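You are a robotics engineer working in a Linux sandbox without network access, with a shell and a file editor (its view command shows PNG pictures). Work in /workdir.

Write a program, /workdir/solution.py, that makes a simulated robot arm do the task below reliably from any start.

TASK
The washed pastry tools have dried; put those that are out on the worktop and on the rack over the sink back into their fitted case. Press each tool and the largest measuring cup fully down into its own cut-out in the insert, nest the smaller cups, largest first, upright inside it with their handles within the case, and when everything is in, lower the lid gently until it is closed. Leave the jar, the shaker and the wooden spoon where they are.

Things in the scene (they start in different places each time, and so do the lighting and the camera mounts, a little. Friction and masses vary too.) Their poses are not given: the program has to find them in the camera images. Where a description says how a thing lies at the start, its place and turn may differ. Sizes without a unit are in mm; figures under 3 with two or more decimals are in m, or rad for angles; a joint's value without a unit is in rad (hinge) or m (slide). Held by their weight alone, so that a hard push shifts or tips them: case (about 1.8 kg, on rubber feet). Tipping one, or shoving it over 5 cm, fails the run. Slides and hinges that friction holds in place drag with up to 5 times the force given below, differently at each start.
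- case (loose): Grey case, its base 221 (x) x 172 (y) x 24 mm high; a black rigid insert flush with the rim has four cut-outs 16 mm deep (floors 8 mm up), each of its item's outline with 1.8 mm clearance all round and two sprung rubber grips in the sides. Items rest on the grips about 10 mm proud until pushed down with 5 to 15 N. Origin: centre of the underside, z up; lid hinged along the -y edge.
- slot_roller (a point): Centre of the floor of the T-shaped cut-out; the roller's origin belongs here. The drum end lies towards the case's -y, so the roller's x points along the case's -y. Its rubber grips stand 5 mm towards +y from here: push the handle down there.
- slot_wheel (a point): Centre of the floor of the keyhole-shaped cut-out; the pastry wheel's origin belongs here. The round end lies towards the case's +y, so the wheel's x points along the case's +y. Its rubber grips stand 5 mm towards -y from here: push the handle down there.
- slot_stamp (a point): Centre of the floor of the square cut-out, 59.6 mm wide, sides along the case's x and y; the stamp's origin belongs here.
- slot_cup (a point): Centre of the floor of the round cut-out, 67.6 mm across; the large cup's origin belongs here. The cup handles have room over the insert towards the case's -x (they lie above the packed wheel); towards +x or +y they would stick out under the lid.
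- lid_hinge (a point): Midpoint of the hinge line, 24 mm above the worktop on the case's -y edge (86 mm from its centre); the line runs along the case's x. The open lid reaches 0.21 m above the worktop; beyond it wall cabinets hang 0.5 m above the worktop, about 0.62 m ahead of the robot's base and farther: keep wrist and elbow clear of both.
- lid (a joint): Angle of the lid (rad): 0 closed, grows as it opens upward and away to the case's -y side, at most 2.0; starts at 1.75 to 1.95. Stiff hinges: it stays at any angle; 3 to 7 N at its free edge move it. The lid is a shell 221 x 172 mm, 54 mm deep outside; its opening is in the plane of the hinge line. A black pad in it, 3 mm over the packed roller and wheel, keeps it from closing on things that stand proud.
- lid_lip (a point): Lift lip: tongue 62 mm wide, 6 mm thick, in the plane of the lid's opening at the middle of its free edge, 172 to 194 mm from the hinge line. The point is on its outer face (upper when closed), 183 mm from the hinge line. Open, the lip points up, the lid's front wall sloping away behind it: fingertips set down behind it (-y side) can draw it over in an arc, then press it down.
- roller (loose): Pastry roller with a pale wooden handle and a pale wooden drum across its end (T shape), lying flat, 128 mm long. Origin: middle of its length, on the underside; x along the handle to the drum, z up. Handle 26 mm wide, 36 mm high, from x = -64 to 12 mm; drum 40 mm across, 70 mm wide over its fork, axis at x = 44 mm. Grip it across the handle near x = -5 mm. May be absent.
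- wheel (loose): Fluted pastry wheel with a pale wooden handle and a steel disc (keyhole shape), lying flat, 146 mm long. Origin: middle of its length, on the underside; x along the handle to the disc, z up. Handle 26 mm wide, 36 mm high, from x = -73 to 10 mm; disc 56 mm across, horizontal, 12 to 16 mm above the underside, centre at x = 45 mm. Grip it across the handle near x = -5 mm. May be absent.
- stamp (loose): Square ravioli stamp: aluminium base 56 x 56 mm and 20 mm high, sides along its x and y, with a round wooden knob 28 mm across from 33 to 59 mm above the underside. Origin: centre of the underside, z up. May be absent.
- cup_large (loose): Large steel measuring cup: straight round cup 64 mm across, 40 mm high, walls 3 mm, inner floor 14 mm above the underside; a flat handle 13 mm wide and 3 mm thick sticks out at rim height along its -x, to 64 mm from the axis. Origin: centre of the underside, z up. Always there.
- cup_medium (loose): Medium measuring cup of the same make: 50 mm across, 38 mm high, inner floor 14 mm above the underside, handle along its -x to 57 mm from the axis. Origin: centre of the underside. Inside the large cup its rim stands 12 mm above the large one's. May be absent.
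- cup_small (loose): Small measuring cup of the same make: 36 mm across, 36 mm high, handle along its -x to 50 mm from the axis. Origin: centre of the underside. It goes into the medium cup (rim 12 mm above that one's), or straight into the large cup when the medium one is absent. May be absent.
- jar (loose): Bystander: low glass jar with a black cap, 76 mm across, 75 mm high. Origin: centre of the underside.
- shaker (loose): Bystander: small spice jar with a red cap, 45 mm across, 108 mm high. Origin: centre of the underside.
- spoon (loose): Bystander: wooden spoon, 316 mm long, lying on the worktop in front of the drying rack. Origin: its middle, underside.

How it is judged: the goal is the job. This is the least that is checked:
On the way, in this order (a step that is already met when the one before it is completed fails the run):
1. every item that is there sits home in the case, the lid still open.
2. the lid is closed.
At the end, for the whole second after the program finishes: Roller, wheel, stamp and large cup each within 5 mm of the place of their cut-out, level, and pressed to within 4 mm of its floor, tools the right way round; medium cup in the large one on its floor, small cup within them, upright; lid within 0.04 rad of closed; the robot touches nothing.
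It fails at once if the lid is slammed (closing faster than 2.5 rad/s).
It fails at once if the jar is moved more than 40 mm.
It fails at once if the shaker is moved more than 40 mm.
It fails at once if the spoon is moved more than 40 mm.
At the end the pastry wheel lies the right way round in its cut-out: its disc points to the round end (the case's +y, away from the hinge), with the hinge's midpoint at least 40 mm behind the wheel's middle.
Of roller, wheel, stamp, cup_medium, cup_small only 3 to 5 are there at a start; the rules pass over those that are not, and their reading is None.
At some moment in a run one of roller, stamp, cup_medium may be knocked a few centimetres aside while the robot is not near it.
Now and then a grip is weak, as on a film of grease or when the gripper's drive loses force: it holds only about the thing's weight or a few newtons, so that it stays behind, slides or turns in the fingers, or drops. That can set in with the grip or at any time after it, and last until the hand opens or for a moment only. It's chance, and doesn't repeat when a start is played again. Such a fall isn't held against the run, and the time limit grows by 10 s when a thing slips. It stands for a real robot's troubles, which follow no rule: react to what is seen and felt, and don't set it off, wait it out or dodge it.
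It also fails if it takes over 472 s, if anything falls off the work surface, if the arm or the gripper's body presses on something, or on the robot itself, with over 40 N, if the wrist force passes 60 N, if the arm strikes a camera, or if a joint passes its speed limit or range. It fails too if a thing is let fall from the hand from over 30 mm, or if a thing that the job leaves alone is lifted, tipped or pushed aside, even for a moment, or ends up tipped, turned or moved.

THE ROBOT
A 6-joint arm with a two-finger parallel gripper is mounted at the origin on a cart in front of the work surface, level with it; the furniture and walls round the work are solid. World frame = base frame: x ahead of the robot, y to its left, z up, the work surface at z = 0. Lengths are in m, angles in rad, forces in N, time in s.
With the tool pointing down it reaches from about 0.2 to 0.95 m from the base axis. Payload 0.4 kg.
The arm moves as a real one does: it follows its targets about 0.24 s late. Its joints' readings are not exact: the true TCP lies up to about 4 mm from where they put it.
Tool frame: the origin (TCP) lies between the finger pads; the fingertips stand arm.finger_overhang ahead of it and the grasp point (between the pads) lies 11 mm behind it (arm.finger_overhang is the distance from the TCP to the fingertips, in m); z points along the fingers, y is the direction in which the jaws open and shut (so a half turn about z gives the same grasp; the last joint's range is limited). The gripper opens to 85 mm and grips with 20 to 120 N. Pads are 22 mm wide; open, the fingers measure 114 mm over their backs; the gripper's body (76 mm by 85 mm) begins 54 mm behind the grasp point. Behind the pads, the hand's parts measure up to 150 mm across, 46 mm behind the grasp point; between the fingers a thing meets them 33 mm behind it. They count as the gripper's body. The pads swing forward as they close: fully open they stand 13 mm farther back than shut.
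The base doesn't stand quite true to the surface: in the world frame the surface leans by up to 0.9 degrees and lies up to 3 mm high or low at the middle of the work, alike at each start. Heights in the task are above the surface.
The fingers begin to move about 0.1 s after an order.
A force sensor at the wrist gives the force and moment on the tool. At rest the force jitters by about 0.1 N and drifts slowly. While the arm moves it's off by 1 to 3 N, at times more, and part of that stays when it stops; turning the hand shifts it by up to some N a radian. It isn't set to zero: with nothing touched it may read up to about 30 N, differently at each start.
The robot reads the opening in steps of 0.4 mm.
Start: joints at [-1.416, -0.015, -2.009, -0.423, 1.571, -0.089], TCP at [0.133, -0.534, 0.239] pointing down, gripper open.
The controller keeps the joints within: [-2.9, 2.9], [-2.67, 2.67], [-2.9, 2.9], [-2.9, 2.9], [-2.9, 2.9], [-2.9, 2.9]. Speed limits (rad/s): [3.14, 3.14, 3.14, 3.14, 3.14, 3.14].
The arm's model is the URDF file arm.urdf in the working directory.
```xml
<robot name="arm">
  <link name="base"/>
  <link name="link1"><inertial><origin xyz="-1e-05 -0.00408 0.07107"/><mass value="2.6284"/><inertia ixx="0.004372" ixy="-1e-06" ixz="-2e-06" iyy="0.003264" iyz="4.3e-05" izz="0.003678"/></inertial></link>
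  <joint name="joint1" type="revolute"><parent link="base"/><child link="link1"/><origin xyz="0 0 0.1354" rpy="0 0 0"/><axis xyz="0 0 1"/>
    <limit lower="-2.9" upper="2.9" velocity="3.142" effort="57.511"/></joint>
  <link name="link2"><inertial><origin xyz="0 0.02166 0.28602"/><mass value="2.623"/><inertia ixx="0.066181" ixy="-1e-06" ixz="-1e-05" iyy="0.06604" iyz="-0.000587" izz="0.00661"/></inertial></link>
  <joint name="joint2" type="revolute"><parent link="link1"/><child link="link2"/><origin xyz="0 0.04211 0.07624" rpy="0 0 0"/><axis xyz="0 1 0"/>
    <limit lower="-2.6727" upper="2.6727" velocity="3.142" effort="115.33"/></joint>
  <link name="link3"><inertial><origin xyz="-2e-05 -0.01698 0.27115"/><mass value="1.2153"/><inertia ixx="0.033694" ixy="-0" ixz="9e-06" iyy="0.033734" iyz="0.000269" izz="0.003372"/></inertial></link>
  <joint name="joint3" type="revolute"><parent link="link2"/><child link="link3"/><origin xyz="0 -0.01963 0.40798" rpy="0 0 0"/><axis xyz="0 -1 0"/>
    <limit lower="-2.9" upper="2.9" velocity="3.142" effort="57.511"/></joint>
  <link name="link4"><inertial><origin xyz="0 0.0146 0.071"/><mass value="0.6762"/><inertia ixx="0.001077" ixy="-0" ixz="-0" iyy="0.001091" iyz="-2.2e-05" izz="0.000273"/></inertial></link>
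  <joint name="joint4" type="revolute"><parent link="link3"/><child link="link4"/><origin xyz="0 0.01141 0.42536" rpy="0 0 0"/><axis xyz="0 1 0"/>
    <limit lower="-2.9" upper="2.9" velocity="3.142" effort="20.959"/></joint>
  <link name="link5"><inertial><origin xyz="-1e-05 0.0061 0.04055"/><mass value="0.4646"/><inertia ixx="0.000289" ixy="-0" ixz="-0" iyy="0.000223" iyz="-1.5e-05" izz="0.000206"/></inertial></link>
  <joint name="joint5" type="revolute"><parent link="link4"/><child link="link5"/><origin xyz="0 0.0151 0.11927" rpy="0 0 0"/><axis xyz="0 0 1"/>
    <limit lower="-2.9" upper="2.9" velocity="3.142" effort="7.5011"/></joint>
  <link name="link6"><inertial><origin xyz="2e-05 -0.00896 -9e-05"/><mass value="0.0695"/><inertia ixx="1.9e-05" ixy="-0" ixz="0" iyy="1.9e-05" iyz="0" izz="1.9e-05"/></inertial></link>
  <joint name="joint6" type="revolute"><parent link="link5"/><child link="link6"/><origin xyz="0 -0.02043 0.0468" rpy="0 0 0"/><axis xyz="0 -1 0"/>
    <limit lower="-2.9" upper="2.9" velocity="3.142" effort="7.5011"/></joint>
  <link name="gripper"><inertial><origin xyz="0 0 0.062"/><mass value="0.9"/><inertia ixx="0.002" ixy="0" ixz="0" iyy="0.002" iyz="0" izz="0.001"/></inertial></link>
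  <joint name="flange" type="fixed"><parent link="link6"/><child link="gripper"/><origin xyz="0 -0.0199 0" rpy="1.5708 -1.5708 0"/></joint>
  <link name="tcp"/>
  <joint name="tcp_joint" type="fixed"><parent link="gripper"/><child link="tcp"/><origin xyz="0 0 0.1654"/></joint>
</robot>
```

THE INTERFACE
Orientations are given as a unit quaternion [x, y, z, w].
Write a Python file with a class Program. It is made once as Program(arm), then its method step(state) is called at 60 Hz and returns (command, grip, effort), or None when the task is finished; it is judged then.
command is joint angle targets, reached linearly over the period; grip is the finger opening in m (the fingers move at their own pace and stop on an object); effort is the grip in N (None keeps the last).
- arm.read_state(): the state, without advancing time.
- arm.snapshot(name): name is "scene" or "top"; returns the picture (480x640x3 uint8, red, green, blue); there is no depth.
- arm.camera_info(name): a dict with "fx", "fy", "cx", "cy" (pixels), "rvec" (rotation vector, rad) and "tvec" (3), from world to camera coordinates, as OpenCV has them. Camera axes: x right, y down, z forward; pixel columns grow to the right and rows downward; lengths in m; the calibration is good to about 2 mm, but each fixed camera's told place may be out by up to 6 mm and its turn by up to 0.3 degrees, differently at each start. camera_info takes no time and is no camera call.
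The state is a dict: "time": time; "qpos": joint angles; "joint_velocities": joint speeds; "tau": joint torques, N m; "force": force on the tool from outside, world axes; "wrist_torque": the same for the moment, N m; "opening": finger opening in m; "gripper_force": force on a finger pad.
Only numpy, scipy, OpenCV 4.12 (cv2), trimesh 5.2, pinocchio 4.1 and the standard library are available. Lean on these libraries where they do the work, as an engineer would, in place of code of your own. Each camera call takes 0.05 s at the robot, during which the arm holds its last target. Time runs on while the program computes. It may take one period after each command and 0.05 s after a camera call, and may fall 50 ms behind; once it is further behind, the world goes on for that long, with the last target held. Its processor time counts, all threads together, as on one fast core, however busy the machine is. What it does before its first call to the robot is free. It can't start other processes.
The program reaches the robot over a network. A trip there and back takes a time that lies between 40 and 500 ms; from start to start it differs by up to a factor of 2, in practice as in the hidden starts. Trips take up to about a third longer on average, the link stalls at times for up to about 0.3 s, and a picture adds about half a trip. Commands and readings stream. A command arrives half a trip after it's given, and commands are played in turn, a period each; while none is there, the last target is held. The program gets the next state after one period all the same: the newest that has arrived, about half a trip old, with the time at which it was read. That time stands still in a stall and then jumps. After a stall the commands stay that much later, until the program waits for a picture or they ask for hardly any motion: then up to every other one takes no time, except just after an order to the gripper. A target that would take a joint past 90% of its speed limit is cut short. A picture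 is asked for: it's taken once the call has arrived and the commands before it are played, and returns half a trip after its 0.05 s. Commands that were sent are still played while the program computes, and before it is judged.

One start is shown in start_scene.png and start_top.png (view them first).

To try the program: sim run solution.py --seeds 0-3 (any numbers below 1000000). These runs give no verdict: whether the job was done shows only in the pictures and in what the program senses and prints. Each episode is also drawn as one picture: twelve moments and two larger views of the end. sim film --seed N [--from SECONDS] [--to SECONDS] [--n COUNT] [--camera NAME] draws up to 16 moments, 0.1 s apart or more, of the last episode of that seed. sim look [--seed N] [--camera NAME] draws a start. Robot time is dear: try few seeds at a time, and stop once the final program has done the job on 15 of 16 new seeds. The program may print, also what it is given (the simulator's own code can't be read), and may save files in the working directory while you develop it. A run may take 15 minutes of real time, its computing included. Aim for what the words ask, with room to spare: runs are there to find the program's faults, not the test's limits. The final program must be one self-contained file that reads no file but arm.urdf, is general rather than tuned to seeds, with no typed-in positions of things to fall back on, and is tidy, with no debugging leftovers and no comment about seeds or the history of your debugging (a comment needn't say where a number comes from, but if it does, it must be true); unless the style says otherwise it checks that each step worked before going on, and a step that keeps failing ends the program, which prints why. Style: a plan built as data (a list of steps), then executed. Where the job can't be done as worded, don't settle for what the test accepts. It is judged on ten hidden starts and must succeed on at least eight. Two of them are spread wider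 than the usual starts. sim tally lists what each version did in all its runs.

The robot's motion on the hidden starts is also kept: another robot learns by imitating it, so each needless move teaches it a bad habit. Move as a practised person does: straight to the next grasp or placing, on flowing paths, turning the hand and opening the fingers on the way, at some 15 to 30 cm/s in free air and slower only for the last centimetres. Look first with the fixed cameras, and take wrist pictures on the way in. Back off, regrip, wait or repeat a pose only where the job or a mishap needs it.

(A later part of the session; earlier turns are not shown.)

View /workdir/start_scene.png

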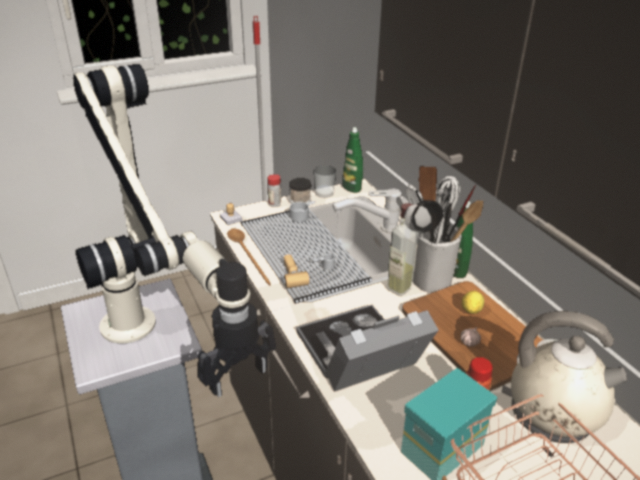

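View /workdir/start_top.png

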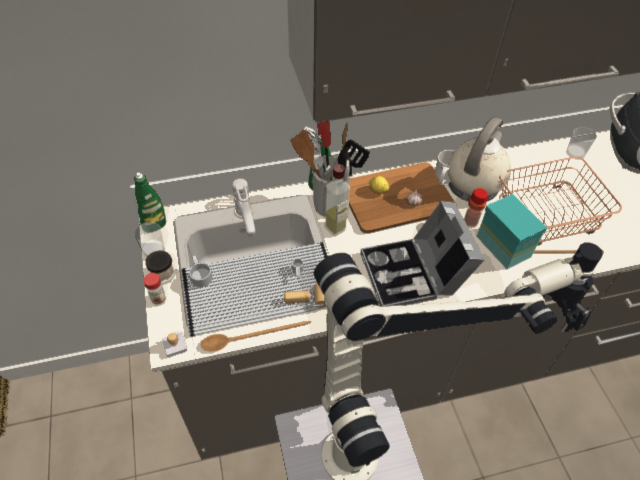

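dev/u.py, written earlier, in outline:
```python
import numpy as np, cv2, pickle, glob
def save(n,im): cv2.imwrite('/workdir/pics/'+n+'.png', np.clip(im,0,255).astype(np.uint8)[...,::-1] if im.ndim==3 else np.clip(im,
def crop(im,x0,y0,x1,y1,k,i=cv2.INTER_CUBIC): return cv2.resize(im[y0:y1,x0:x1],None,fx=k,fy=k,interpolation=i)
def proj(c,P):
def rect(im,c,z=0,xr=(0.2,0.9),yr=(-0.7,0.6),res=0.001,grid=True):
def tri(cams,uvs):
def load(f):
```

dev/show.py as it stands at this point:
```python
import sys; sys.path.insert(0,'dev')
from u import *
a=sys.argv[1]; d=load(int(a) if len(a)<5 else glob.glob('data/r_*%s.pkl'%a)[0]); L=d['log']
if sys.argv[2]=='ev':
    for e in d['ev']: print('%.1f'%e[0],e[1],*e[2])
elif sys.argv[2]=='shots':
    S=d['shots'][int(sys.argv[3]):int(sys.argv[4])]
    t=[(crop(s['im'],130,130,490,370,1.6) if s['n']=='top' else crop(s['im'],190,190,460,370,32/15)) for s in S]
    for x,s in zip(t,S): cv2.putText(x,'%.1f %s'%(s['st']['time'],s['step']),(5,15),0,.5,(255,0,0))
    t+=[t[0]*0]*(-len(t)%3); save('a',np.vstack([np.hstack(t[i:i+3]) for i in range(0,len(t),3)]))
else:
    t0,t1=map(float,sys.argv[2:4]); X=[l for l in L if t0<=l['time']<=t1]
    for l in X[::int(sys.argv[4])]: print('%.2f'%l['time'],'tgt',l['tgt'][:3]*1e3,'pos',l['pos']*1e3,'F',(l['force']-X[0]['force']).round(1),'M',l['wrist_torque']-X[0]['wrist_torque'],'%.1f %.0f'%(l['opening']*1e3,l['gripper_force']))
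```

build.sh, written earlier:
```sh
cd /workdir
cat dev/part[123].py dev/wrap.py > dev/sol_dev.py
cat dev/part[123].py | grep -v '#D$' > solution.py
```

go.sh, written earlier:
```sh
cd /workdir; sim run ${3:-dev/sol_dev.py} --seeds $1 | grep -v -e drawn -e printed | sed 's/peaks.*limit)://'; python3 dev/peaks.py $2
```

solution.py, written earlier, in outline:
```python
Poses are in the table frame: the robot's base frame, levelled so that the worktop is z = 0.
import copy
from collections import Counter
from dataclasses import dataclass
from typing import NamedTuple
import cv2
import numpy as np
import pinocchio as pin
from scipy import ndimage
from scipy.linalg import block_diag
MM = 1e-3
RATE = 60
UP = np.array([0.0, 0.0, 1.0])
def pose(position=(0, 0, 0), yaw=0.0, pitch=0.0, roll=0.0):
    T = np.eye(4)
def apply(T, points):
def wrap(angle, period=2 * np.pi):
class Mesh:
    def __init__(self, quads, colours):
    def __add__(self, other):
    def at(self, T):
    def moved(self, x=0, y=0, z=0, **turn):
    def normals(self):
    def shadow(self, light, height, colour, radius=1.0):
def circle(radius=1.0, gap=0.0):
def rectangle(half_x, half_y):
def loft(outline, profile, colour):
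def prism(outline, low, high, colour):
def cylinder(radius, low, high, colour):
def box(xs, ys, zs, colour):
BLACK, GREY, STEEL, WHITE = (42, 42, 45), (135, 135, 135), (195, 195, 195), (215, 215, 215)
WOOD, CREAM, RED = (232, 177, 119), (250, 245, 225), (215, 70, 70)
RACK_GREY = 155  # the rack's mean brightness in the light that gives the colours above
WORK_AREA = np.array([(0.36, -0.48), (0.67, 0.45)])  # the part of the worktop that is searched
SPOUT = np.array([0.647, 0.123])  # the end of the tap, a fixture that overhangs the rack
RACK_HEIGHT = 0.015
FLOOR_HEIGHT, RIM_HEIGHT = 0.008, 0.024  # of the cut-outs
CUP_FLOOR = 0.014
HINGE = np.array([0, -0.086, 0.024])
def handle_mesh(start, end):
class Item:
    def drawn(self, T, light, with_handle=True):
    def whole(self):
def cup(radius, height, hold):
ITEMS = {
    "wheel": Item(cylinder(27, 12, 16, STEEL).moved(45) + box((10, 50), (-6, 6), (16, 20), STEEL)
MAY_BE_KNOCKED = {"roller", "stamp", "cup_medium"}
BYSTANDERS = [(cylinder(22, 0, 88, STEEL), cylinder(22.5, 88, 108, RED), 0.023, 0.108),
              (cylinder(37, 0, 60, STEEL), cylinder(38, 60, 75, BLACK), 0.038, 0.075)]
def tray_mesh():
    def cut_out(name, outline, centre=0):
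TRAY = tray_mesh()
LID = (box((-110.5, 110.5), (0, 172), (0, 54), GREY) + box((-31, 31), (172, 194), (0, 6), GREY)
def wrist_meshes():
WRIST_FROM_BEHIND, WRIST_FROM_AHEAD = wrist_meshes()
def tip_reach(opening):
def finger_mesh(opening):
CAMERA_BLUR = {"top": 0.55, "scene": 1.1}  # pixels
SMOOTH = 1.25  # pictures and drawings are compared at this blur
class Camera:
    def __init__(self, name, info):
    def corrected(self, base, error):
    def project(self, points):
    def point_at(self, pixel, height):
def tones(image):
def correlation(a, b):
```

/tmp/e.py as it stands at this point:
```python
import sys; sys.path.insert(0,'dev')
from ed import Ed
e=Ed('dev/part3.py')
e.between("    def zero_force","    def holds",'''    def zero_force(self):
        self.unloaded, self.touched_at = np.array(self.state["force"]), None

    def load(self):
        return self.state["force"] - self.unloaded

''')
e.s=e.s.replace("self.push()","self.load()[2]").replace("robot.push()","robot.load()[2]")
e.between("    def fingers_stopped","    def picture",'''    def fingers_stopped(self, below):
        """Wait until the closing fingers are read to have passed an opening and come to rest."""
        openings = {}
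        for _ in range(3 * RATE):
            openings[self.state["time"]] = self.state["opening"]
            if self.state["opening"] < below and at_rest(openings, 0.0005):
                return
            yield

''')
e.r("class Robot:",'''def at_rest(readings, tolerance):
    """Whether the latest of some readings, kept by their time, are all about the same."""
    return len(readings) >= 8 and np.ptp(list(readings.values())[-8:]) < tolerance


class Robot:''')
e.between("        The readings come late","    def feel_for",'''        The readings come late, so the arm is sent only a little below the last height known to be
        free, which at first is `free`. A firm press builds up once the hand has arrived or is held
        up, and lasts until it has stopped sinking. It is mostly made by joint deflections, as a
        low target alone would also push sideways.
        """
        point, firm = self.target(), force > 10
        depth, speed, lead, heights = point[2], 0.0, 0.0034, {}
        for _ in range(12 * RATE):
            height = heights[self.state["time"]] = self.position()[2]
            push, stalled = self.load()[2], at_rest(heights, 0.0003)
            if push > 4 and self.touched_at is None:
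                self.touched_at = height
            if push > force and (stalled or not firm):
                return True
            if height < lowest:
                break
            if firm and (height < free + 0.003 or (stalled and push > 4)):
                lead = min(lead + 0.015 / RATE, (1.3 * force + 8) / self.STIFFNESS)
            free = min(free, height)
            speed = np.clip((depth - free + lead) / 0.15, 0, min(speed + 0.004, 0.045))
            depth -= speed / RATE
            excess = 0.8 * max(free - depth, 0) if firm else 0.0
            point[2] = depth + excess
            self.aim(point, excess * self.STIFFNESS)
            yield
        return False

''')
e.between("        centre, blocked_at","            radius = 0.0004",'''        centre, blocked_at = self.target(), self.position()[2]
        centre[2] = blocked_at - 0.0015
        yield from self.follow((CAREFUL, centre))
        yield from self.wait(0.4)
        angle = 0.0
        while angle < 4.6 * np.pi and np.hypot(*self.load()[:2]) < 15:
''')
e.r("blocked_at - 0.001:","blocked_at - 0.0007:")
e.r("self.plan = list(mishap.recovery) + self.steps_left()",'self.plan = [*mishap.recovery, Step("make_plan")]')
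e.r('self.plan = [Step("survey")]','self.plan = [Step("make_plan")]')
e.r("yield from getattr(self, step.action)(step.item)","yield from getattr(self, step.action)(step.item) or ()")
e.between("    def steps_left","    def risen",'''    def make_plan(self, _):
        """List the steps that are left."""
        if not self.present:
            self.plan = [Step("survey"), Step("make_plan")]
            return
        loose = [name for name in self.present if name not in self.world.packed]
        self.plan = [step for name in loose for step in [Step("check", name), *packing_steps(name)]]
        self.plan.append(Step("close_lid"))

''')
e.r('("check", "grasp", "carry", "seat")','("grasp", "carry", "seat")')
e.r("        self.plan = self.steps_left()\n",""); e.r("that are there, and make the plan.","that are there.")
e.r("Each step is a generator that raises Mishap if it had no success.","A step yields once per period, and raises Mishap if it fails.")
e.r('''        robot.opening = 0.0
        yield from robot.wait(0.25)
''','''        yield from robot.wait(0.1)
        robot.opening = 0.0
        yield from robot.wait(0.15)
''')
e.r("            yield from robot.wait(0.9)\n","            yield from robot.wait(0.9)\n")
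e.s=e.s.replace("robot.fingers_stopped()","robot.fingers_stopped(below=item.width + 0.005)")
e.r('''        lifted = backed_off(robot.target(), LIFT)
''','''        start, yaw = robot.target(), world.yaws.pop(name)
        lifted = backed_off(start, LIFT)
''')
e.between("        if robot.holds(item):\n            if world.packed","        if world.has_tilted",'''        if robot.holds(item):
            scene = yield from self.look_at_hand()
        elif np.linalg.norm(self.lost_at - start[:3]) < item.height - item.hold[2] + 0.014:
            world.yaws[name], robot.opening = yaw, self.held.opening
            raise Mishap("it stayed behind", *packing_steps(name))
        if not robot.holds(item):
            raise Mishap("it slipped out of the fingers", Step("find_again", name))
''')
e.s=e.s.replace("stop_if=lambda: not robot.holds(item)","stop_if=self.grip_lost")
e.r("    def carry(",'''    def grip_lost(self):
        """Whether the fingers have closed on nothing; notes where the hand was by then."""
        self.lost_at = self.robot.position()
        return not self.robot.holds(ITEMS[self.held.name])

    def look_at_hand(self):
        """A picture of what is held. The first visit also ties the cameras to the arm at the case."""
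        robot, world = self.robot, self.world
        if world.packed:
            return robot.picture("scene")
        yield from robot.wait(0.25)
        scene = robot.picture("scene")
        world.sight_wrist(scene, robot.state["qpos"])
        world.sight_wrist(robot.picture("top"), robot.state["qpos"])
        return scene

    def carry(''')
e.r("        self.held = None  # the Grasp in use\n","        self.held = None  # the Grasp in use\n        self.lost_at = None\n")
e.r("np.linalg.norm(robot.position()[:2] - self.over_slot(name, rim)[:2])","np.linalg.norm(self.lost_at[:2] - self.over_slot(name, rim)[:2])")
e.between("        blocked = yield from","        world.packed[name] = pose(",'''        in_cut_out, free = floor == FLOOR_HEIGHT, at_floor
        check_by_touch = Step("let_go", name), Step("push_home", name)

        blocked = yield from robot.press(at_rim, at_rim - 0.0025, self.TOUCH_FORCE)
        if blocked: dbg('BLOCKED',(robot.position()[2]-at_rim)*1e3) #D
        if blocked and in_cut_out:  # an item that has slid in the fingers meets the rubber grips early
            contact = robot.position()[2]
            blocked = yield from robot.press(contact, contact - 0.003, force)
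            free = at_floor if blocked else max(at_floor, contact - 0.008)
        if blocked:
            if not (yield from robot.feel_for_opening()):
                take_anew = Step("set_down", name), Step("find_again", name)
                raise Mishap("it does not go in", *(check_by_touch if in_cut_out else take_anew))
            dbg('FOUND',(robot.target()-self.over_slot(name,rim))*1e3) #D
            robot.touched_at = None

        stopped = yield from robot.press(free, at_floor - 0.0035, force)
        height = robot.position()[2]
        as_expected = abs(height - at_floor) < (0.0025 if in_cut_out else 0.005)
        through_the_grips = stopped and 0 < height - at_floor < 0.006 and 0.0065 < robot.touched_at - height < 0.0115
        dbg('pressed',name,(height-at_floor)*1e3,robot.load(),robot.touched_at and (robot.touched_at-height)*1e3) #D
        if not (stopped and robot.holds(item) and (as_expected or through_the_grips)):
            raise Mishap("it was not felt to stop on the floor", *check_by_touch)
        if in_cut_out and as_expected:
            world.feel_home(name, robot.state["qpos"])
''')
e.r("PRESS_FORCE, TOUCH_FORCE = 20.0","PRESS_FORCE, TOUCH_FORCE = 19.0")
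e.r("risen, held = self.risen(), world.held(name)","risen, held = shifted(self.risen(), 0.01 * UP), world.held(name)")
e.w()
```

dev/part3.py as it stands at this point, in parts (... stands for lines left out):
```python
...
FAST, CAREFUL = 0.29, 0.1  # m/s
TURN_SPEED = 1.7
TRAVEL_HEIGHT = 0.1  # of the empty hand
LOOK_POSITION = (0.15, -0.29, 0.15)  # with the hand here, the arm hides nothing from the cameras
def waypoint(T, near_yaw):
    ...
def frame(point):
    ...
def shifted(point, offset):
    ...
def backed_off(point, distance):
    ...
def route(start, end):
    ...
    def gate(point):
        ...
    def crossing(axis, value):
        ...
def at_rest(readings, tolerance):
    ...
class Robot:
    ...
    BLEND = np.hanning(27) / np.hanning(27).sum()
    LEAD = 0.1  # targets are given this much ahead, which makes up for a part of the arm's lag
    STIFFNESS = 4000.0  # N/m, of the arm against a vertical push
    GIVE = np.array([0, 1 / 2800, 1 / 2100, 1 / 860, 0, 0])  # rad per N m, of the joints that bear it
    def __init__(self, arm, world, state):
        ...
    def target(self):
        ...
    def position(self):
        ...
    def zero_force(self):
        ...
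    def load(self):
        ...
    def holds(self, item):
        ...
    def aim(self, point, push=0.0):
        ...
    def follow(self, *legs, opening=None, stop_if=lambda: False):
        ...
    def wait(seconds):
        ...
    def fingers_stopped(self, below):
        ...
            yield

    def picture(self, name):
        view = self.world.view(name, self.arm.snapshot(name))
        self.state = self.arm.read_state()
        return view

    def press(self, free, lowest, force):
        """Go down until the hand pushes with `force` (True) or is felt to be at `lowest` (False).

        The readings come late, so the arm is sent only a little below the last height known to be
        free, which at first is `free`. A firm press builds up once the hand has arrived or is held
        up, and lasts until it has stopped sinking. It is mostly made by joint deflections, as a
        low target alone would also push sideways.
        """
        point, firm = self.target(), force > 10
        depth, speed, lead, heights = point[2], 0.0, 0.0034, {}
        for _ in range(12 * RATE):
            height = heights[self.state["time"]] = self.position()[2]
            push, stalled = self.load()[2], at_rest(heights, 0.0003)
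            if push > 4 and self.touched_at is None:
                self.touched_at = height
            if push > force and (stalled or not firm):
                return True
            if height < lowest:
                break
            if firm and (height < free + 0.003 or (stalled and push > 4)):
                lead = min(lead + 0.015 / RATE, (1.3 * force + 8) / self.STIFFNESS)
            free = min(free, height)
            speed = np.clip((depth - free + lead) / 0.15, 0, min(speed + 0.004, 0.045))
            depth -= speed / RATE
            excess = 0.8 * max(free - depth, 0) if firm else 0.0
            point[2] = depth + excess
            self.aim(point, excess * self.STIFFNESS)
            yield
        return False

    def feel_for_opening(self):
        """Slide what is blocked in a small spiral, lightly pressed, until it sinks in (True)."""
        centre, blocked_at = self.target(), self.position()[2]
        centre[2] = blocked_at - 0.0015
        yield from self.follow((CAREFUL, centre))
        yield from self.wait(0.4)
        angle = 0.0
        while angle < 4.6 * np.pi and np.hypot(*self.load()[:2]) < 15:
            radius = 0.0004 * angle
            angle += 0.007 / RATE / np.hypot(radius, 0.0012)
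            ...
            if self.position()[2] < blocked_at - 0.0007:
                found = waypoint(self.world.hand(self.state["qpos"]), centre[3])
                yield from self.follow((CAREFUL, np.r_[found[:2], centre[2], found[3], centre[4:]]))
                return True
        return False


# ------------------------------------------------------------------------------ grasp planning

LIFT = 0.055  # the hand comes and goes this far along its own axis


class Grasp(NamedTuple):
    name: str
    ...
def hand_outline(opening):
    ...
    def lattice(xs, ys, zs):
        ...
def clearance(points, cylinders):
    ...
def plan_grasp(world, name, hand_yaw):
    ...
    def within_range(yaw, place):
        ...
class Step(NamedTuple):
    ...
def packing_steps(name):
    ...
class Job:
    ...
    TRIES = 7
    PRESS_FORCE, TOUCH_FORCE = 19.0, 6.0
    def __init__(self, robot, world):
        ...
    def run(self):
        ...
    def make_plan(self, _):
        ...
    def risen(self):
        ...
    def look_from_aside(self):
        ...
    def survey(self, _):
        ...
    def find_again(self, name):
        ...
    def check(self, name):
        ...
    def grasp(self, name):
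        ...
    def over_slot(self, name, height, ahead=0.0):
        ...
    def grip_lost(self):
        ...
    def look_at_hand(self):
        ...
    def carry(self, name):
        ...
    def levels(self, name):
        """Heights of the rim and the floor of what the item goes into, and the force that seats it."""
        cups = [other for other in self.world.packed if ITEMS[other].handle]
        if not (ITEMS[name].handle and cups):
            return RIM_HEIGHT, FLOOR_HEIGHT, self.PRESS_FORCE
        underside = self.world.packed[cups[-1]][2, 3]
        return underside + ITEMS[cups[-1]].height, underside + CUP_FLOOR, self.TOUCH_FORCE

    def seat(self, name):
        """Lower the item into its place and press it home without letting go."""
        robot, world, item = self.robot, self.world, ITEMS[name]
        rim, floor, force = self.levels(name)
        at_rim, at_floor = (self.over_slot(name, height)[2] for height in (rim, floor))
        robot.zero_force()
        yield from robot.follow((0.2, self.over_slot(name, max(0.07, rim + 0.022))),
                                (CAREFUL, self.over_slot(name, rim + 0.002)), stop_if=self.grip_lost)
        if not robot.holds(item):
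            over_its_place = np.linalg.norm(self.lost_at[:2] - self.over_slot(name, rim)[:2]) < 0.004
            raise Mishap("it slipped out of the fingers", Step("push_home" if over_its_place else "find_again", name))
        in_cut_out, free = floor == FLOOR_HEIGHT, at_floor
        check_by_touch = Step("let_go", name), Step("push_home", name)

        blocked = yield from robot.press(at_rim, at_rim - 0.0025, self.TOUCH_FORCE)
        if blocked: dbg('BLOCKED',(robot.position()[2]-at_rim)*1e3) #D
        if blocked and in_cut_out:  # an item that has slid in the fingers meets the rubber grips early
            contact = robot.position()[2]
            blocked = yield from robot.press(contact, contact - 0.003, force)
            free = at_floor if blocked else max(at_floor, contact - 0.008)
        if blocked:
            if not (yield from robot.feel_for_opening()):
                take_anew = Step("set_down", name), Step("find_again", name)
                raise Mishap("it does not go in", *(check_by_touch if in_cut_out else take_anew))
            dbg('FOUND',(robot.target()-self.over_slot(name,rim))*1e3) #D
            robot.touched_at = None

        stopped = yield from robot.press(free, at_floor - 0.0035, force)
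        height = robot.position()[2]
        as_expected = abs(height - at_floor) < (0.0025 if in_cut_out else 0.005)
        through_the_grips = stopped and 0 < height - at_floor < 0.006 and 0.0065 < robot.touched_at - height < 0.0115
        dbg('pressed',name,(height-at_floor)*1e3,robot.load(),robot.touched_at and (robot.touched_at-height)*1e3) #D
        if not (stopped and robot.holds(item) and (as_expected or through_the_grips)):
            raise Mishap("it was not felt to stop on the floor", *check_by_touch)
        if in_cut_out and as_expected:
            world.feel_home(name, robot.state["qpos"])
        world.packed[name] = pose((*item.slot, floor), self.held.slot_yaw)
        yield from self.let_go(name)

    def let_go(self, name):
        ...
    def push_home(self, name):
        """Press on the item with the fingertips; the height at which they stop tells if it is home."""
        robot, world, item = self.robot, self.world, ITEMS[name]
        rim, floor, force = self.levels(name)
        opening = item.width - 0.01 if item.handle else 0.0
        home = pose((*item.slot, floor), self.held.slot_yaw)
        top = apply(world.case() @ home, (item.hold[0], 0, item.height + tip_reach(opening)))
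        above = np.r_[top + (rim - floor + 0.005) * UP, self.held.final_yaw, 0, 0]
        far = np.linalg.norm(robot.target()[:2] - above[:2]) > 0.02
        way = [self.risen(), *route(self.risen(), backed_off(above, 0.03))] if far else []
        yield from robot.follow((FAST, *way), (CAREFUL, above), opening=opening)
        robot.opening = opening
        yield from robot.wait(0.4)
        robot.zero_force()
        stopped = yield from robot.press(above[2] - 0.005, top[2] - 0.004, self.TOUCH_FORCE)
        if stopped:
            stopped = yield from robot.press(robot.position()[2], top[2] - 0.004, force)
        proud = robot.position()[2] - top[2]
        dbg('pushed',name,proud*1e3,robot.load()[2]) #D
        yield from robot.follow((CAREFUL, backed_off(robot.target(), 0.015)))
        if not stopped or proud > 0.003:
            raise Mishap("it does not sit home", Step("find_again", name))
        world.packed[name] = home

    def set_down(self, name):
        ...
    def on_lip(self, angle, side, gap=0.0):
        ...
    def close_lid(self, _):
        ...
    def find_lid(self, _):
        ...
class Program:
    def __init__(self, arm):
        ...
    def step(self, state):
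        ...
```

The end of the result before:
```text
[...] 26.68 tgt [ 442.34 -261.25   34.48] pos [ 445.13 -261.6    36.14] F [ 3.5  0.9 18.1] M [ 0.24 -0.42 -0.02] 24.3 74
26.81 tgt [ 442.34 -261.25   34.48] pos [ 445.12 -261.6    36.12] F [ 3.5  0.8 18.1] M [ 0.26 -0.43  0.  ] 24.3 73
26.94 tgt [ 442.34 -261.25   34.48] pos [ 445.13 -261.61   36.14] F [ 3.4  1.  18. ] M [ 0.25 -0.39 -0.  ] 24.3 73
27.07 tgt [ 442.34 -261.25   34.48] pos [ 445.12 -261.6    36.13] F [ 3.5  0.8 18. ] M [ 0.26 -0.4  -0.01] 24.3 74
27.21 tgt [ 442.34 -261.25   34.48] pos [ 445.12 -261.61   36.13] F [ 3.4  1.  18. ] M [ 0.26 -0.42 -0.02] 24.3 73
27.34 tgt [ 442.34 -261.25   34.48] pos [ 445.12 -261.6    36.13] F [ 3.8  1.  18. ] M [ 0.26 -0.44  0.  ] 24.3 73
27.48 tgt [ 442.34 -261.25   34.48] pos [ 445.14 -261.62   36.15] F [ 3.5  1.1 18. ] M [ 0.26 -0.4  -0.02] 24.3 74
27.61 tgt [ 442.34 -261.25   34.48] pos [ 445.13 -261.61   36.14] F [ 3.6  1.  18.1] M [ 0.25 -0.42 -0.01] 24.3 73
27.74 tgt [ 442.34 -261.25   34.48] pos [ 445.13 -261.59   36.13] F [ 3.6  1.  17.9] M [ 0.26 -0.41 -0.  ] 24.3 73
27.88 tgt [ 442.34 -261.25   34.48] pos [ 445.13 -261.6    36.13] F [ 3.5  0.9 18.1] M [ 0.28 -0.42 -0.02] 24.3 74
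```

```bash
cd /workdir && cat dev/ed.py && python3 - <<'E'
import sys; sys.path.insert(0,'dev')
s=open('dev/part3.py').read()
a=s.index("    def press(self, free"); b=s.index("# ------------------------------------------------------------------------------ grasp planning")
s=s[:a]+'''    def press(self, free, lowest, force):
        """Go down until the hand pushes with `force` (True) or is felt to be at `lowest` (False).

        The readings come late, so the arm is sent only a little below the last height known to be
        free, which at first is `free`. A firm press goes farther ahead, and lasts until the hand has
        stopped sinking. It is mostly made by joint deflections, as a low target alone would also
        push sideways.
        """
        point, firm = self.target(), force > 10
        depth, speed, lead, heights = point[2], 0.0, 0.0034, {}
        for _ in range(10 * RATE):
            height = heights[self.state["time"]] = self.position()[2]
            push, stalled = self.load()[2], at_rest(heights, 0.0003)
            if push > 4 and self.touched_at is None:
                self.touched_at = height
            jammed = push > 4 and np.linalg.norm(self.load()) > force + 12
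            if jammed or (push > force and (stalled or not firm)):
                return True
            if height < lowest:
                break
            if firm and lead < (1.3 * force + 8) / self.STIFFNESS:
                lead += 0.015 / RATE * (height < free + 0.003 or stalled)
            elif stalled:
                lead = min(lead + 0.002 / RATE, 0.015)
            free = min(free, height)
            speed = np.clip((depth - free + lead) / 0.15, 0, min(speed + 0.004, 0.045))
            depth -= speed / RATE
            excess = 0.7 * max(free - depth, 0) if firm else 0.0
            point[2] = depth + excess
            self.aim(point, excess * self.STIFFNESS)
            yield
        return False


'''+s[b:]
a=s.index("        in_cut_out, free = floor"); b=s.index("        height = robot.position()[2]\n        as_expected")
s=s[:a]+'''        in_cut_out = floor == FLOOR_HEIGHT
        yield from self.enter(name, at_rim, in_cut_out)
        stopped = yield from robot.press(robot.position()[2], at_floor - 0.0035, force)
'''+s[b:]
s=s.replace('''raise Mishap("it was not felt to stop on the floor", *check_by_touch)''','''raise Mishap("it was not felt to stop on the floor", Step("let_go", name), Step("push_home", name))''')
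s=s.replace('''    def seat(self, name):''','''    def enter(self, name, at_rim, in_cut_out):
        """Feel the item past the rim of its place; if it is held up, try a little to each side."""
        robot = self.robot
        centre = robot.target()
        for attempt, offset in enumerate([(0, 0), *circle(0.005)[::4]]):
            if attempt:
                clear = np.r_[robot.target()[:2], robot.position()[2] + 0.004, centre[3:]]
                yield from robot.follow((0.03, clear, np.r_[centre[:2] + offset, clear[2:]]))
                yield from robot.wait(0.4)
                robot.touched_at = None
            blocked = yield from robot.press(max(at_rim, robot.target()[2] - 0.003), at_rim - 0.002, self.TOUCH_FORCE)
            if blocked: dbg('BLOCKED',(robot.position()[2]-at_rim)*1e3) #D
            if blocked and in_cut_out:  # an item that has slid in the fingers meets the rubber grips early
                contact = robot.position()[2]
                blocked = yield from robot.press(contact, contact - 0.003, self.PRESS_FORCE)
            if not blocked:
                return
        raise Mishap("it does not go in", Step("set_down", name), Step("find_again", name))

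    def seat(self, name):''')
old=s[s.index("        if stopped:\n            stopped = yield from robot.press(robot.position()[2], top"):s.index("        dbg('pushed'")]
s=s.replace(old,'''        for push in (force, 1.4 * force):
            if stopped and (push == force or 0.003 < robot.position()[2] - top[2] < rim - floor - 0.002):
                stopped = yield from robot.press(robot.position()[2], top[2] - 0.004, push)
        proud = robot.position()[2] - top[2]
''')
open('dev/part3.py','w').write(s)
E
cat > dev/inject.py <<'E'


_os=Job.over_slot
def _o(s,name,*a,**k): return shifted(_os(s,name,*a,**k),{'roller':(.003,0,0),'stamp':(.004,-.001,0),'cup_large':(-.002,.008,0),'cup_medium':(.006,0,0)}.get(name,(0,0,0)))
Job.over_slot=_o
World.feel_home=lambda *a: None
_done=set(); _ht=World.has_tilted
def _h(s,name,*a):
    if name=='cup_small' and name not in _done: _done.add(name); return True
    return _ht(s,name,*a)
World.has_tilted=_h
_cl=Job.close_lid
def _c(s,n):
    if 'lid' not in _done: _done.add('lid'); s.world.lid_angle-=0.45
    return _cl(s,n)
Job.close_lid=_c
_gl=Job.grip_lost
def _g(s):
    if s.held.name=='cup_medium' and 'drop' not in _done and s.robot.target()[1]<0.12: _done.add('drop'); s.robot.opening=0.06
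    return _gl(s)
Job.grip_lost=_g
E
sh dev/build.sh; cat dev/sol_dev.py dev/inject.py > dev/sol_inject.py; sh dev/go.sh 0 1 dev/sol_inject.py
```

```text
class Ed:
    def __init__(s,f): s.f=f; s.s=open(f).read()
    def r(s,a,b):
        assert s.s.count(a)==1,(s.s.count(a),a); s.s=s.s.replace(a,b)
    def between(s,a,b,new):
        assert s.s.count(a)==1,(s.s.count(a),a); i=s.s.index(a); j=s.s.index(b,i) if b else len(s.s); s.s=s.s[:i]+new+s.s[j:]
    def w(s): open(s.f,'w').write(s.s)
seed 0: ran (149.35 s, 2.47 s of it while the program computed)
   {'wrist_N': 31.61, 'joint_speed': 0.56}
    data/r_17992219245609.pkl
    1.4 case [ 0.506 -0.275 -0.   ] -0.296 1.914 [0.057 0.193] [('roller', 0.92), ('wheel', 0.95), ('stamp', 0.94), ('cup_large', 0.93), ('cup_medium', 0.92), ('cup_small', 0.92)]
    10.4 inhand 0.773 0.824 -0.24
    15.8 pressed wheel -0.579 [-2.009  3.78  19.366] 10.172
    24.7 pressed roller 12.579 [-6.505  3.634 19.614] 0.296
    24.7 MISHAP
    seat roller: it was not felt to stop on the floor
    30.9 pushed roller 0.68 19.078
    41.5 BLOCKED -0.115
    44.6 BLOCKED -0.046
    47.7 BLOCKED -0.009
    53.4 pressed stamp -0.066 [-2.588  1.387 19.133] 10.23
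    61.8 BLOCKED -0.781
    64.8 BLOCKED -0.846
    67.9 BLOCKED -0.769
    71.0 BLOCKED -0.734
    74.2 BLOCKED -1.029
    81.5 pressed cup_large -0.887 [-1.438  0.096 19.19 ] 13.083
    87.8 MISHAP
    carry cup_medium: it slipped out of the fingers
    90.1 again [('cup_medium', 0.93, array([0.543, 0.088, 0.015])), ('cup_small', 0.91, array([ 0.514, -0.063,  0.015]))]
    90.1 again []
    100.0 pressed cup_medium 22.161 [-0.635 -0.201  6.225] 0.597
    100.0 MISHAP
    seat cup_medium: it was not felt to stop on the floor
    105.6 pushed cup_medium 0.182 6.219
    110.7 MISHAP
    carry cup_small: it has turned in the fingers
    118.1 again [('cup_small', 0.94, array([ 0.536, -0.025,  0.015]))]
    118.1 again []
    124.0 inhand 0.756 0.804 0.196
    130.2 pressed cup_small -0.564 [-1.015  0.66   6.259] 0.033
    136.2 lid -8.149 0.388
    136.2 lid -8.149 0.388
    136.9 MISHAP
    close_lid : the lid was not felt to shut
    147.0 lid -2.131 14.59
1 run
45609 [('seat', 'wheel', 31), ('seat', 'oller', 22), ('push', 'oller', 28), ('seat', 'stamp', 23), ('seat', 'large', 23), ('seat', 'edium', 7), ('push', 'edium', 11), ('set_', 'small', 12), ('seat', 'small', 11), ('clos', '', 12), ('clos', '', 30)]
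```

```bash
cd /workdir && cat > dev/cp.py <<'E'
import sys; sys.path.insert(0,'dev'); sys.path.insert(0,'.')
from u import *
import solution as S
K=S.Kinematics()
d=load(-1); L=d['log']
under={'stamp':.043,'cup_large':.025,'cup_medium':.032,'cup_small':.032,'roller':.028,'wheel':.028}
for t,k,a in d['ev']:
    if a[0]=='step' and a[1]=='seat': k0=k; n=a[2]
    if a[0] in('BLOCKED','pressed'):
        for kk in (k,k+15,k+40,k+60) if a[0]=='BLOCKED' else (k-20,k):
            l=L[kk]; F=l['force']-L[k0]['force']; M=l['wrist_torque']-L[k0]['wrist_torque']
            h=-(0.1654+under[n])
            print('%.1f'%l['time'],n,a[0],F.round(1),M.round(2),'r',np.array([(h*F[0]-M[1])/F[2],(M[0]+h*F[1])/F[2]])*1e3,l['pos']*1e3)
        print()
E
python3 dev/cp.py; python3 dev/show.py -1 13 16.4 6 | cut -c1-150;  python3 dev/show.py -1 98.5 100.5 6 | cut -c1-150
```

```text
15.5 wheel pressed [ 3.3 -1.2  8.6] [-0.18 -0.69 -0.02] r [4.89 5.66] [ 499.75 -278.58   36.39]
15.8 wheel pressed [-2.   4.2 19.2] [0.67 0.56 0.01] r [-8.75 -6.82] [ 499.96 -278.65   34.91]

24.4 roller pressed [0.3 0.5 2.2] [-0.07 -0.01  0.01] r [-18.12 -75.15] [ 448.74 -261.7    49.59]
24.8 roller pressed [-6.4  4.4 19.5] [0.74 1.1  0.05] r [ 7.24 -5.65] [ 449.24 -262.09   49.21]

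41.5 stamp BLOCKED [-1.  -0.8  6.3] [0.07 0.14 0.01] r [10.69 37.68] [ 563.78 -322.38   67.62]
41.8 stamp BLOCKED [-1.8 -0.3  9. ] [0.11 0.22 0.02] r [17.39 20.22] [ 564.28 -322.73   67.5 ]
42.2 stamp BLOCKED [-0.7 -0.9 10.8] [-0.1  -0.01 -0.  ] r [14.01  8.2 ] [ 564.25 -322.77   67.39]
42.5 stamp BLOCKED [-3.9  0.3 18.5] [ 0.16  0.48 -0.  ] r [17.58  4.88] [ 564.34 -322.86   67.2 ]

44.6 stamp BLOCKED [-0.9 -1.   6.2] [ 0.05  0.16 -0.01] r [ 6.91 42.98] [ 569.34 -322.09   67.69]
44.9 stamp BLOCKED [-1.8 -0.4  8.9] [0.12 0.27 0.01] r [12.16 23.86] [ 569.77 -322.45   67.58]
45.3 stamp BLOCKED [-0.1 -1.6  9.9] [-0.15 -0.12 -0.  ] r [13.63 19.03] [ 569.77 -322.5    67.5 ]
45.6 stamp BLOCKED [-4.5  0.9 18.5] [0.34 0.69 0.02] r [13.93  8.82] [ 569.84 -322.53   67.36]

47.8 stamp BLOCKED [-1.2 -1.1  6.4] [ 0.16  0.29 -0.01] r [-5.61 60.31] [ 565.25 -317.25   67.72]
48.0 stamp BLOCKED [-1.8 -0.7  9.9] [0.28 0.4  0.  ] r [-1.99 42.58] [ 565.81 -317.51   67.6 ]
48.4 stamp BLOCKED [-0.1 -1.9 11.2] [-0.02 -0.02 -0.02] r [ 4.2  33.81] [ 565.81 -317.59   67.54]
48.8 stamp BLOCKED [-3.2 -0.1 18.8] [0.39 0.6  0.  ] r [ 3.09 21.24] [ 565.88 -317.66   67.38]

53.0 stamp pressed [ 5.5 -6.   6.2] [-0.96 -1.13 -0.1 ] r [-2.09 47.34] [ 558.81 -318.74   51.97]
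53.4 stamp pressed [-2.4  0.3 19.2] [ 0.35  0.55 -0.06] r [-2.72 15.2 ] [ 559.54 -318.94   51.67]

61.8 cup_large BLOCKED [-1.  -0.2  6.3] [0.11 0.28 0.01] r [-13.88  25.16] [ 576.58 -246.95   49.63]
62.0 cup_large BLOCKED [-1.5 -0.2  9.1] [0.19 0.37 0.03] r [-8.67 24.8 ] [ 577.15 -246.98   49.51]
62.5 cup_large BLOCKED [-1.2 -1.  12.4] [0.17 0.31 0.03] r [-6.88 28.5 ] [ 577.33 -246.98   49.41]
62.8 cup_large BLOCKED [-2.6 -1.4 19.6] [0.27 0.53 0.02] r [-1.78 26.97] [ 577.56 -247.07   49.12]

64.8 cup_large BLOCKED [-0.1  0.7  6.3] [0.32 0.09 0.02] r [-13.58  30.73] [ 582.17 -246.53   49.56]
65.0 cup_large BLOCKED [-1.6  0.3  9.4] [0.3  0.33 0.02] r [-3.12 26.49] [ 582.78 -246.79   49.55]
65.5 cup_large BLOCKED [ 0.  -0.2 10.7] [ 0.22  0.01 -0.01] r [-1.97 23.93] [ 582.92 -246.87   49.49]
65.8 cup_large BLOCKED [-3.2  0.9 18.8] [0.64 0.51 0.06] r [ 5.3 25.2] [ 583.02 -246.91   49.27]

67.9 cup_large BLOCKED [-0.7  0.1  6.9] [ 0.11  0.25 -0.01] r [-16.12  11.31] [ 578.47 -241.52   49.64]
68.1 cup_large BLOCKED [-1.9  0.5 10.5] [0.31 0.4  0.02] r [-2.71 20.75] [ 579.05 -241.81   49.57]
68.5 cup_large BLOCKED [ 0.7 -0.6 12.1] [ 0.12 -0.06 -0.02] r [-6.54 18.76] [ 579.14 -241.85   49.55]
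68.9 cup_large BLOCKED [-2.1  0.6 18.8] [0.46 0.36 0.03] r [ 2.15 18.61] [ 579.21 -241.89   49.38]

71.0 cup_large BLOCKED [-1.3 -0.1  6.7] [0.1  0.27 0.01] r [-3.42 19.44] [ 572.73 -243.59   49.67]
71.2 cup_large BLOCKED [-1.8 -0.4 10.6] [0.19 0.4  0.01] r [-5.81 25.13] [ 573.46 -243.7    49.55]
71.6 cup_large BLOCKED [ 0.4 -1.3 12.9] [-0.   -0.01 -0.  ] r [-4.99 18.62] [ 573.58 -243.68   49.51]
72.0 cup_large BLOCKED [-0.8 -1.1 18.3] [0.19 0.2  0.  ] r [-2.15 22.18] [ 573.68 -243.73   49.35]

74.2 cup_large BLOCKED [-0.7 -0.   6.4] [ 0.19  0.28 -0.02] r [-22.65  30.59] [ 572.99 -250.24   49.38]
74.5 cup_large BLOCKED [-1.4  0.   9.1] [ 0.21  0.34 -0.01] r [-8.14 22.79] [ 573.42 -250.29   49.17]
74.9 cup_large BLOCKED [-0.  -0.7 11.4] [ 0.14  0.2  -0.02] r [-17.07  23.9 ] [ 573.48 -250.29   49.05]
75.2 cup_large BLOCKED [ 0.9 -0.8 16.3] [ 0.16  0.07 -0.02] r [-14.55  19.39] [ 573.8  -250.42   48.68]

81.2 cup_large pressed [ 4.5 -2.8 11.9] [-0.45 -0.76 -0.02] r [-7.62  6.25] [ 579.33 -252.06   33.91]
81.5 cup_large pressed [-0.8 -0.4 19.3] [ 0.09  0.2  -0.02] r [-2.61  8.36] [ 579.75 -252.25   33.52]

99.6 cup_medium pressed [-1.9 -1.7  2.9] [-0.03  0.04 -0.05] r [115.05 110.3 ] [ 584.82 -255.73   78.52]
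100.0 cup_medium pressed [-1.8 -2.   6. ] [-0.15 -0.04 -0.04] r [67.05 39.17] [ 585.29 -255.67   77.18]

129.9 cup_small pressed [-0.  -1.   1.4] [ 0.01  0.01 -0.01] r [ -2.14 146.74] [ 579.07 -255.22   68.73]
130.2 cup_small pressed [-1.5 -0.3  7.6] [0.13 0.24 0.  ] r [ 8.83 25.78] [ 579.93 -255.68   68.27]

13.00 tgt [ 498.68 -280.53   49.18] pos [ 498.92 -280.58   56.2 ] F [0. 0. 0.] M [0. 0. 0.] 24.3 71
13.10 tgt [ 498.68 -280.53   48.63] pos [ 498.96 -280.6    54.61] F [0.  0.6 0.1] M [-0.    0.01 -0.  ] 24.3 71
13.20 tgt [ 498.68 -280.53   48.36] pos [ 499.12 -280.69   53.59] F [-0.1  0.3  0.8] M [-0.02  0.01 -0.  ] 24.3 71
13.30 tgt [ 498.68 -280.53   48.22] pos [ 498.93 -280.52   51.54] F [ 0.  -0.  -0.2] M [-0.01  0.03  0.01] 24.3 71
13.40 tgt [ 498.68 -280.53   47.65] pos [ 498.79 -280.44   49.99] F [-0.4  0.3  0.2] M [-0.    0.03  0.  ] 24.3 71
13.50 tgt [ 498.68 -280.53   48.45] pos [ 498.78 -280.45   49.15] F [-0.5  0.5  0.2] M [ 0.    0.02 -0.  ] 24.3 71
13.60 tgt [ 498.68 -280.53   47.64] pos [ 498.77 -280.43   48.66] F [-0.4  0.3  0.2] M [-0.03  0.02  0.  ] 24.3 71
13.70 tgt [ 498.68 -280.53   46.94] pos [ 498.78 -280.44   48.4 ] F [-0.2  0.2  0.3] M [-0.01  0.02  0.02] 24.3 71
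13.80 tgt [ 498.68 -280.53   46.13] pos [ 498.82 -280.46   47.98] F [-0.3  0.1  0.5] M [-0.01 -0.    0.01] 24.3 71
13.90 tgt [ 498.68 -280.53   45.65] pos [ 498.68 -280.44   47.82] F [-0.3  0.2  0.5] M [-0.02  0.02  0.01] 24.3 71
14.00 tgt [ 498.68 -280.53   44.82] pos [ 498.24 -280.19   47.  ] F [-0.2  0.6  0.7] M [-0.   -0.    0.01] 24.3 71
14.10 tgt [ 498.68 -280.53   43.8 ] pos [ 498.36 -279.46   45.97] F [ 0.9 -0.3  1.6] M [-0.16 -0.26  0.01] 24.3 71
14.20 tgt [ 498.68 -280.53   42.98] pos [ 498.56 -279.34   45.19] F [ 1.5 -0.6  3.5] M [-0.22 -0.29  0.01] 24.3 72
14.30 tgt [ 498.68 -280.53   42.37] pos [ 498.72 -279.32   44.66] F [ 2.3 -1.   5.4] M [-0.28 -0.45  0.01] 24.3 72
14.40 tgt [ 498.68 -280.53   41.72] pos [ 499.   -279.21   44.01] F [ 3.3 -1.8  8.1] M [-0.33 -0.54  0.01] 24.3 72
14.50 tgt [ 498.68 -280.53   41.03] pos [ 499.36 -279.17   43.32] F [ 3.9 -1.8  8.7] M [-0.39 -0.74  0.01] 24.3 72
14.60 tgt [ 498.68 -280.53   40.41] pos [ 499.73 -279.13   42.71] F [ 5.1 -2.4  8.1] M [-0.56 -0.98 -0.  ] 24.3 72
14.70 tgt [ 498.68 -280.53   39.87] pos [ 499.87 -279.1    42.19] F [ 3.5 -1.7 10.1] M [-0.35 -0.68  0.  ] 24.3 73
14.80 tgt [ 498.68 -280.53   39.45] pos [ 499.96 -279.1    41.8 ] F [ 2.  -1.2 10.9] M [-0.26 -0.42 -0.  ] 24.3 73
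14.90 tgt [ 498.68 -280.53   38.32] pos [ 499.58 -278.84   40.52] F [ 3.5 -1.9  8.8] M [-0.41 -0.72 -0.03] 24.3 72
15.00 tgt [ 498.68 -280.53   37.62] pos [ 499.59 -278.76   39.86] F [ 3.2 -1.6  9.1] M [-0.36 -0.68  0.02] 24.3 72
15.10 tgt [ 498.68 -280.53   37.03] pos [ 499.64 -278.73   39.32] F [ 3.  -1.1  9.9] M [-0.31 -0.6   0.  ] 24.3 73
15.20 tgt [ 498.68 -280.53   36.44] pos [ 499.67 -278.67   38.76] F [ 3.3 -1.8  9.7] M [-0.39 -0.68  0.  ] 24.3 72
15.30 tgt [ 498.68 -280.53   35.67] pos [ 499.75 -278.64   37.94] F [ 3.2 -1.3  9.3] M [-0.27 -0.65 -0.03] 24.3 72
15.40 tgt [ 498.68 -280.53   34.87] pos [ 499.72 -278.61   37.13] F [ 3.6 -1.5  8.5] M [-0.32 -0.77  0.  ] 24.3 72
15.50 tgt [ 498.68 -280.53   34.2 ] pos [ 499.75 -278.6    36.48] F [ 3.  -0.9 10.2] M [-0.21 -0.61 -0.01] 24.3 73
15.60 tgt [ 498.68 -280.53   33.58] pos [ 499.73 -278.58   35.88] F [ 3.5 -1.4  8.7] M [-0.24 -0.71 -0.01] 24.3 72
15.70 tgt [ 498.68 -280.53   32.95] pos [ 499.77 -278.6    35.26] F [ 2.3 -0.2 10.5] M [-0.11 -0.5   0.02] 24.3 73
15.80 tgt [ 498.68 -280.53   32.58] pos [ 499.89 -278.61   34.96] F [-0.8  3.  16.8] M [0.39 0.22 0.03] 24.3 73
15.90 tgt [ 498.68 -280.53   33.66] pos [ 500.01 -278.66   34.9 ] F [-4.   5.1 21.8] M [0.81 0.88 0.06] 24.3 74
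16.00 tgt [ 498.68 -280.53   35.91] pos [ 500.14 -278.75   34.87] F [-6.4  6.8 26.1] M [1.17 1.4  0.07] 24.3 75
16.10 tgt [ 498.68 -280.53   35.91] pos [ 500.33 -278.84   34.83] F [-8.1  8.3 29.7] M [1.43 1.8  0.13] 24.3 75
98.51 tgt [ 584.5  -255.02   83.16] pos [ 590.77 -238.29  113.37] F [0. 0. 0.] M [0. 0. 0.] 46.7 76
98.61 tgt [ 584.5  -255.02   83.02] pos [ 589.2  -247.21  106.78] F [ 1.2 -0.6  0.8] M [ 0.01 -0.03  0.  ] 46.7 76
98.71 tgt [ 584.5  -255.02   81.62] pos [ 585.79 -254.89   97.09] F [-1.5 -4.  -0.4] M [-0.28  0.14  0.  ] 46.7 76
98.81 tgt [ 584.5  -255.02   79.59] pos [ 584.73 -255.56   89.05] F [-0.  -1.7 -0.5] M [-0.01 -0.    0.01] 46.7 76
98.91 tgt [ 584.5  -255.02   78.59] pos [ 584.31 -255.8    85.09] F [-0.1 -0.9 -0.1] M [-0.01 -0.01 -0.01] 46.7 76
99.01 tgt [ 584.5  -255.02   78.1 ] pos [ 584.45 -255.78   83.95] F [-0.  -1.   0.1] M [-0.   -0.01 -0.01] 46.7 76
99.11 tgt [ 584.5  -255.02   77.86] pos [ 584.61 -255.78   82.83] F [ 0.3 -1.1  0.6] M [ 0.   -0.02 -0.02] 46.7 76
99.21 tgt [ 584.5  -255.02   77.71] pos [ 584.39 -255.66   80.79] F [-0.2 -1.3 -0.1] M [-0.01 -0.02 -0.02] 46.7 76
99.31 tgt [ 584.5  -255.02   77.04] pos [ 584.27 -255.56   79.32] F [-0.6 -1.4  0.4] M [0.01 0.03 0.  ] 46.7 76
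99.41 tgt [ 584.5  -255.02   76.4 ] pos [ 584.58 -255.74   79.11] F [-1.3 -0.8  2.4] M [ 0.1   0.22 -0.01] 46.7 76
99.51 tgt [ 584.5  -255.02   75.95] pos [ 584.67 -255.74   78.79] F [-0.2 -0.9  1.8] M [ 0.03  0.08 -0.02] 46.7 76
99.61 tgt [ 584.5  -255.02   75.6 ] pos [ 584.76 -255.76   78.61] F [-1.2 -0.8  2.9] M [ 0.03  0.17 -0.  ] 46.7 76
99.71 tgt [ 584.5  -255.02   75.22] pos [ 584.91 -255.7    78.16] F [-0.9 -1.2  3.3] M [-0.02  0.08 -0.01] 46.7 76
99.81 tgt [ 584.5  -255.02   74.78] pos [ 585.08 -255.72   77.72] F [-0.5 -1.5  3.9] M [-0.11  0.04 -0.03] 46.7 76
99.91 tgt [ 584.5  -255.02   74.36] pos [ 585.22 -255.69   77.33] F [ 0.1 -1.5  4.2] M [-0.17 -0.09 -0.03] 46.7 76
100.01 tgt [ 584.5  -255.02   75.06] pos [ 585.34 -255.59   77.08] F [ 0.4 -1.2  4.7] M [-0.16 -0.13 -0.02] 46.7 76
100.11 tgt [ 584.5  -255.02   77.74] pos [ 585.42 -255.57   76.94] F [-1.8 -0.7  7.8] M [-0.05  0.24 -0.02] 46.7 77
100.21 tgt [ 584.5  -255.02   78.18] pos [ 585.53 -255.62   76.9 ] F [-3.1 -0.1  9.3] M [ 0.07  0.52 -0.  ] 46.7 77
100.31 tgt [ 584.44 -255.02   78.36] pos [ 585.62 -255.66   76.86] F [-4.3  0.6 11.1] M [ 0.16  0.74 -0.03] 46.7 77
100.41 tgt [ 583.77 -255.02   80.51] pos [ 585.63 -255.67   76.84] F [-4.7  0.6 11.3] M [ 0.19  0.79 -0.02] 46.7 77
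```

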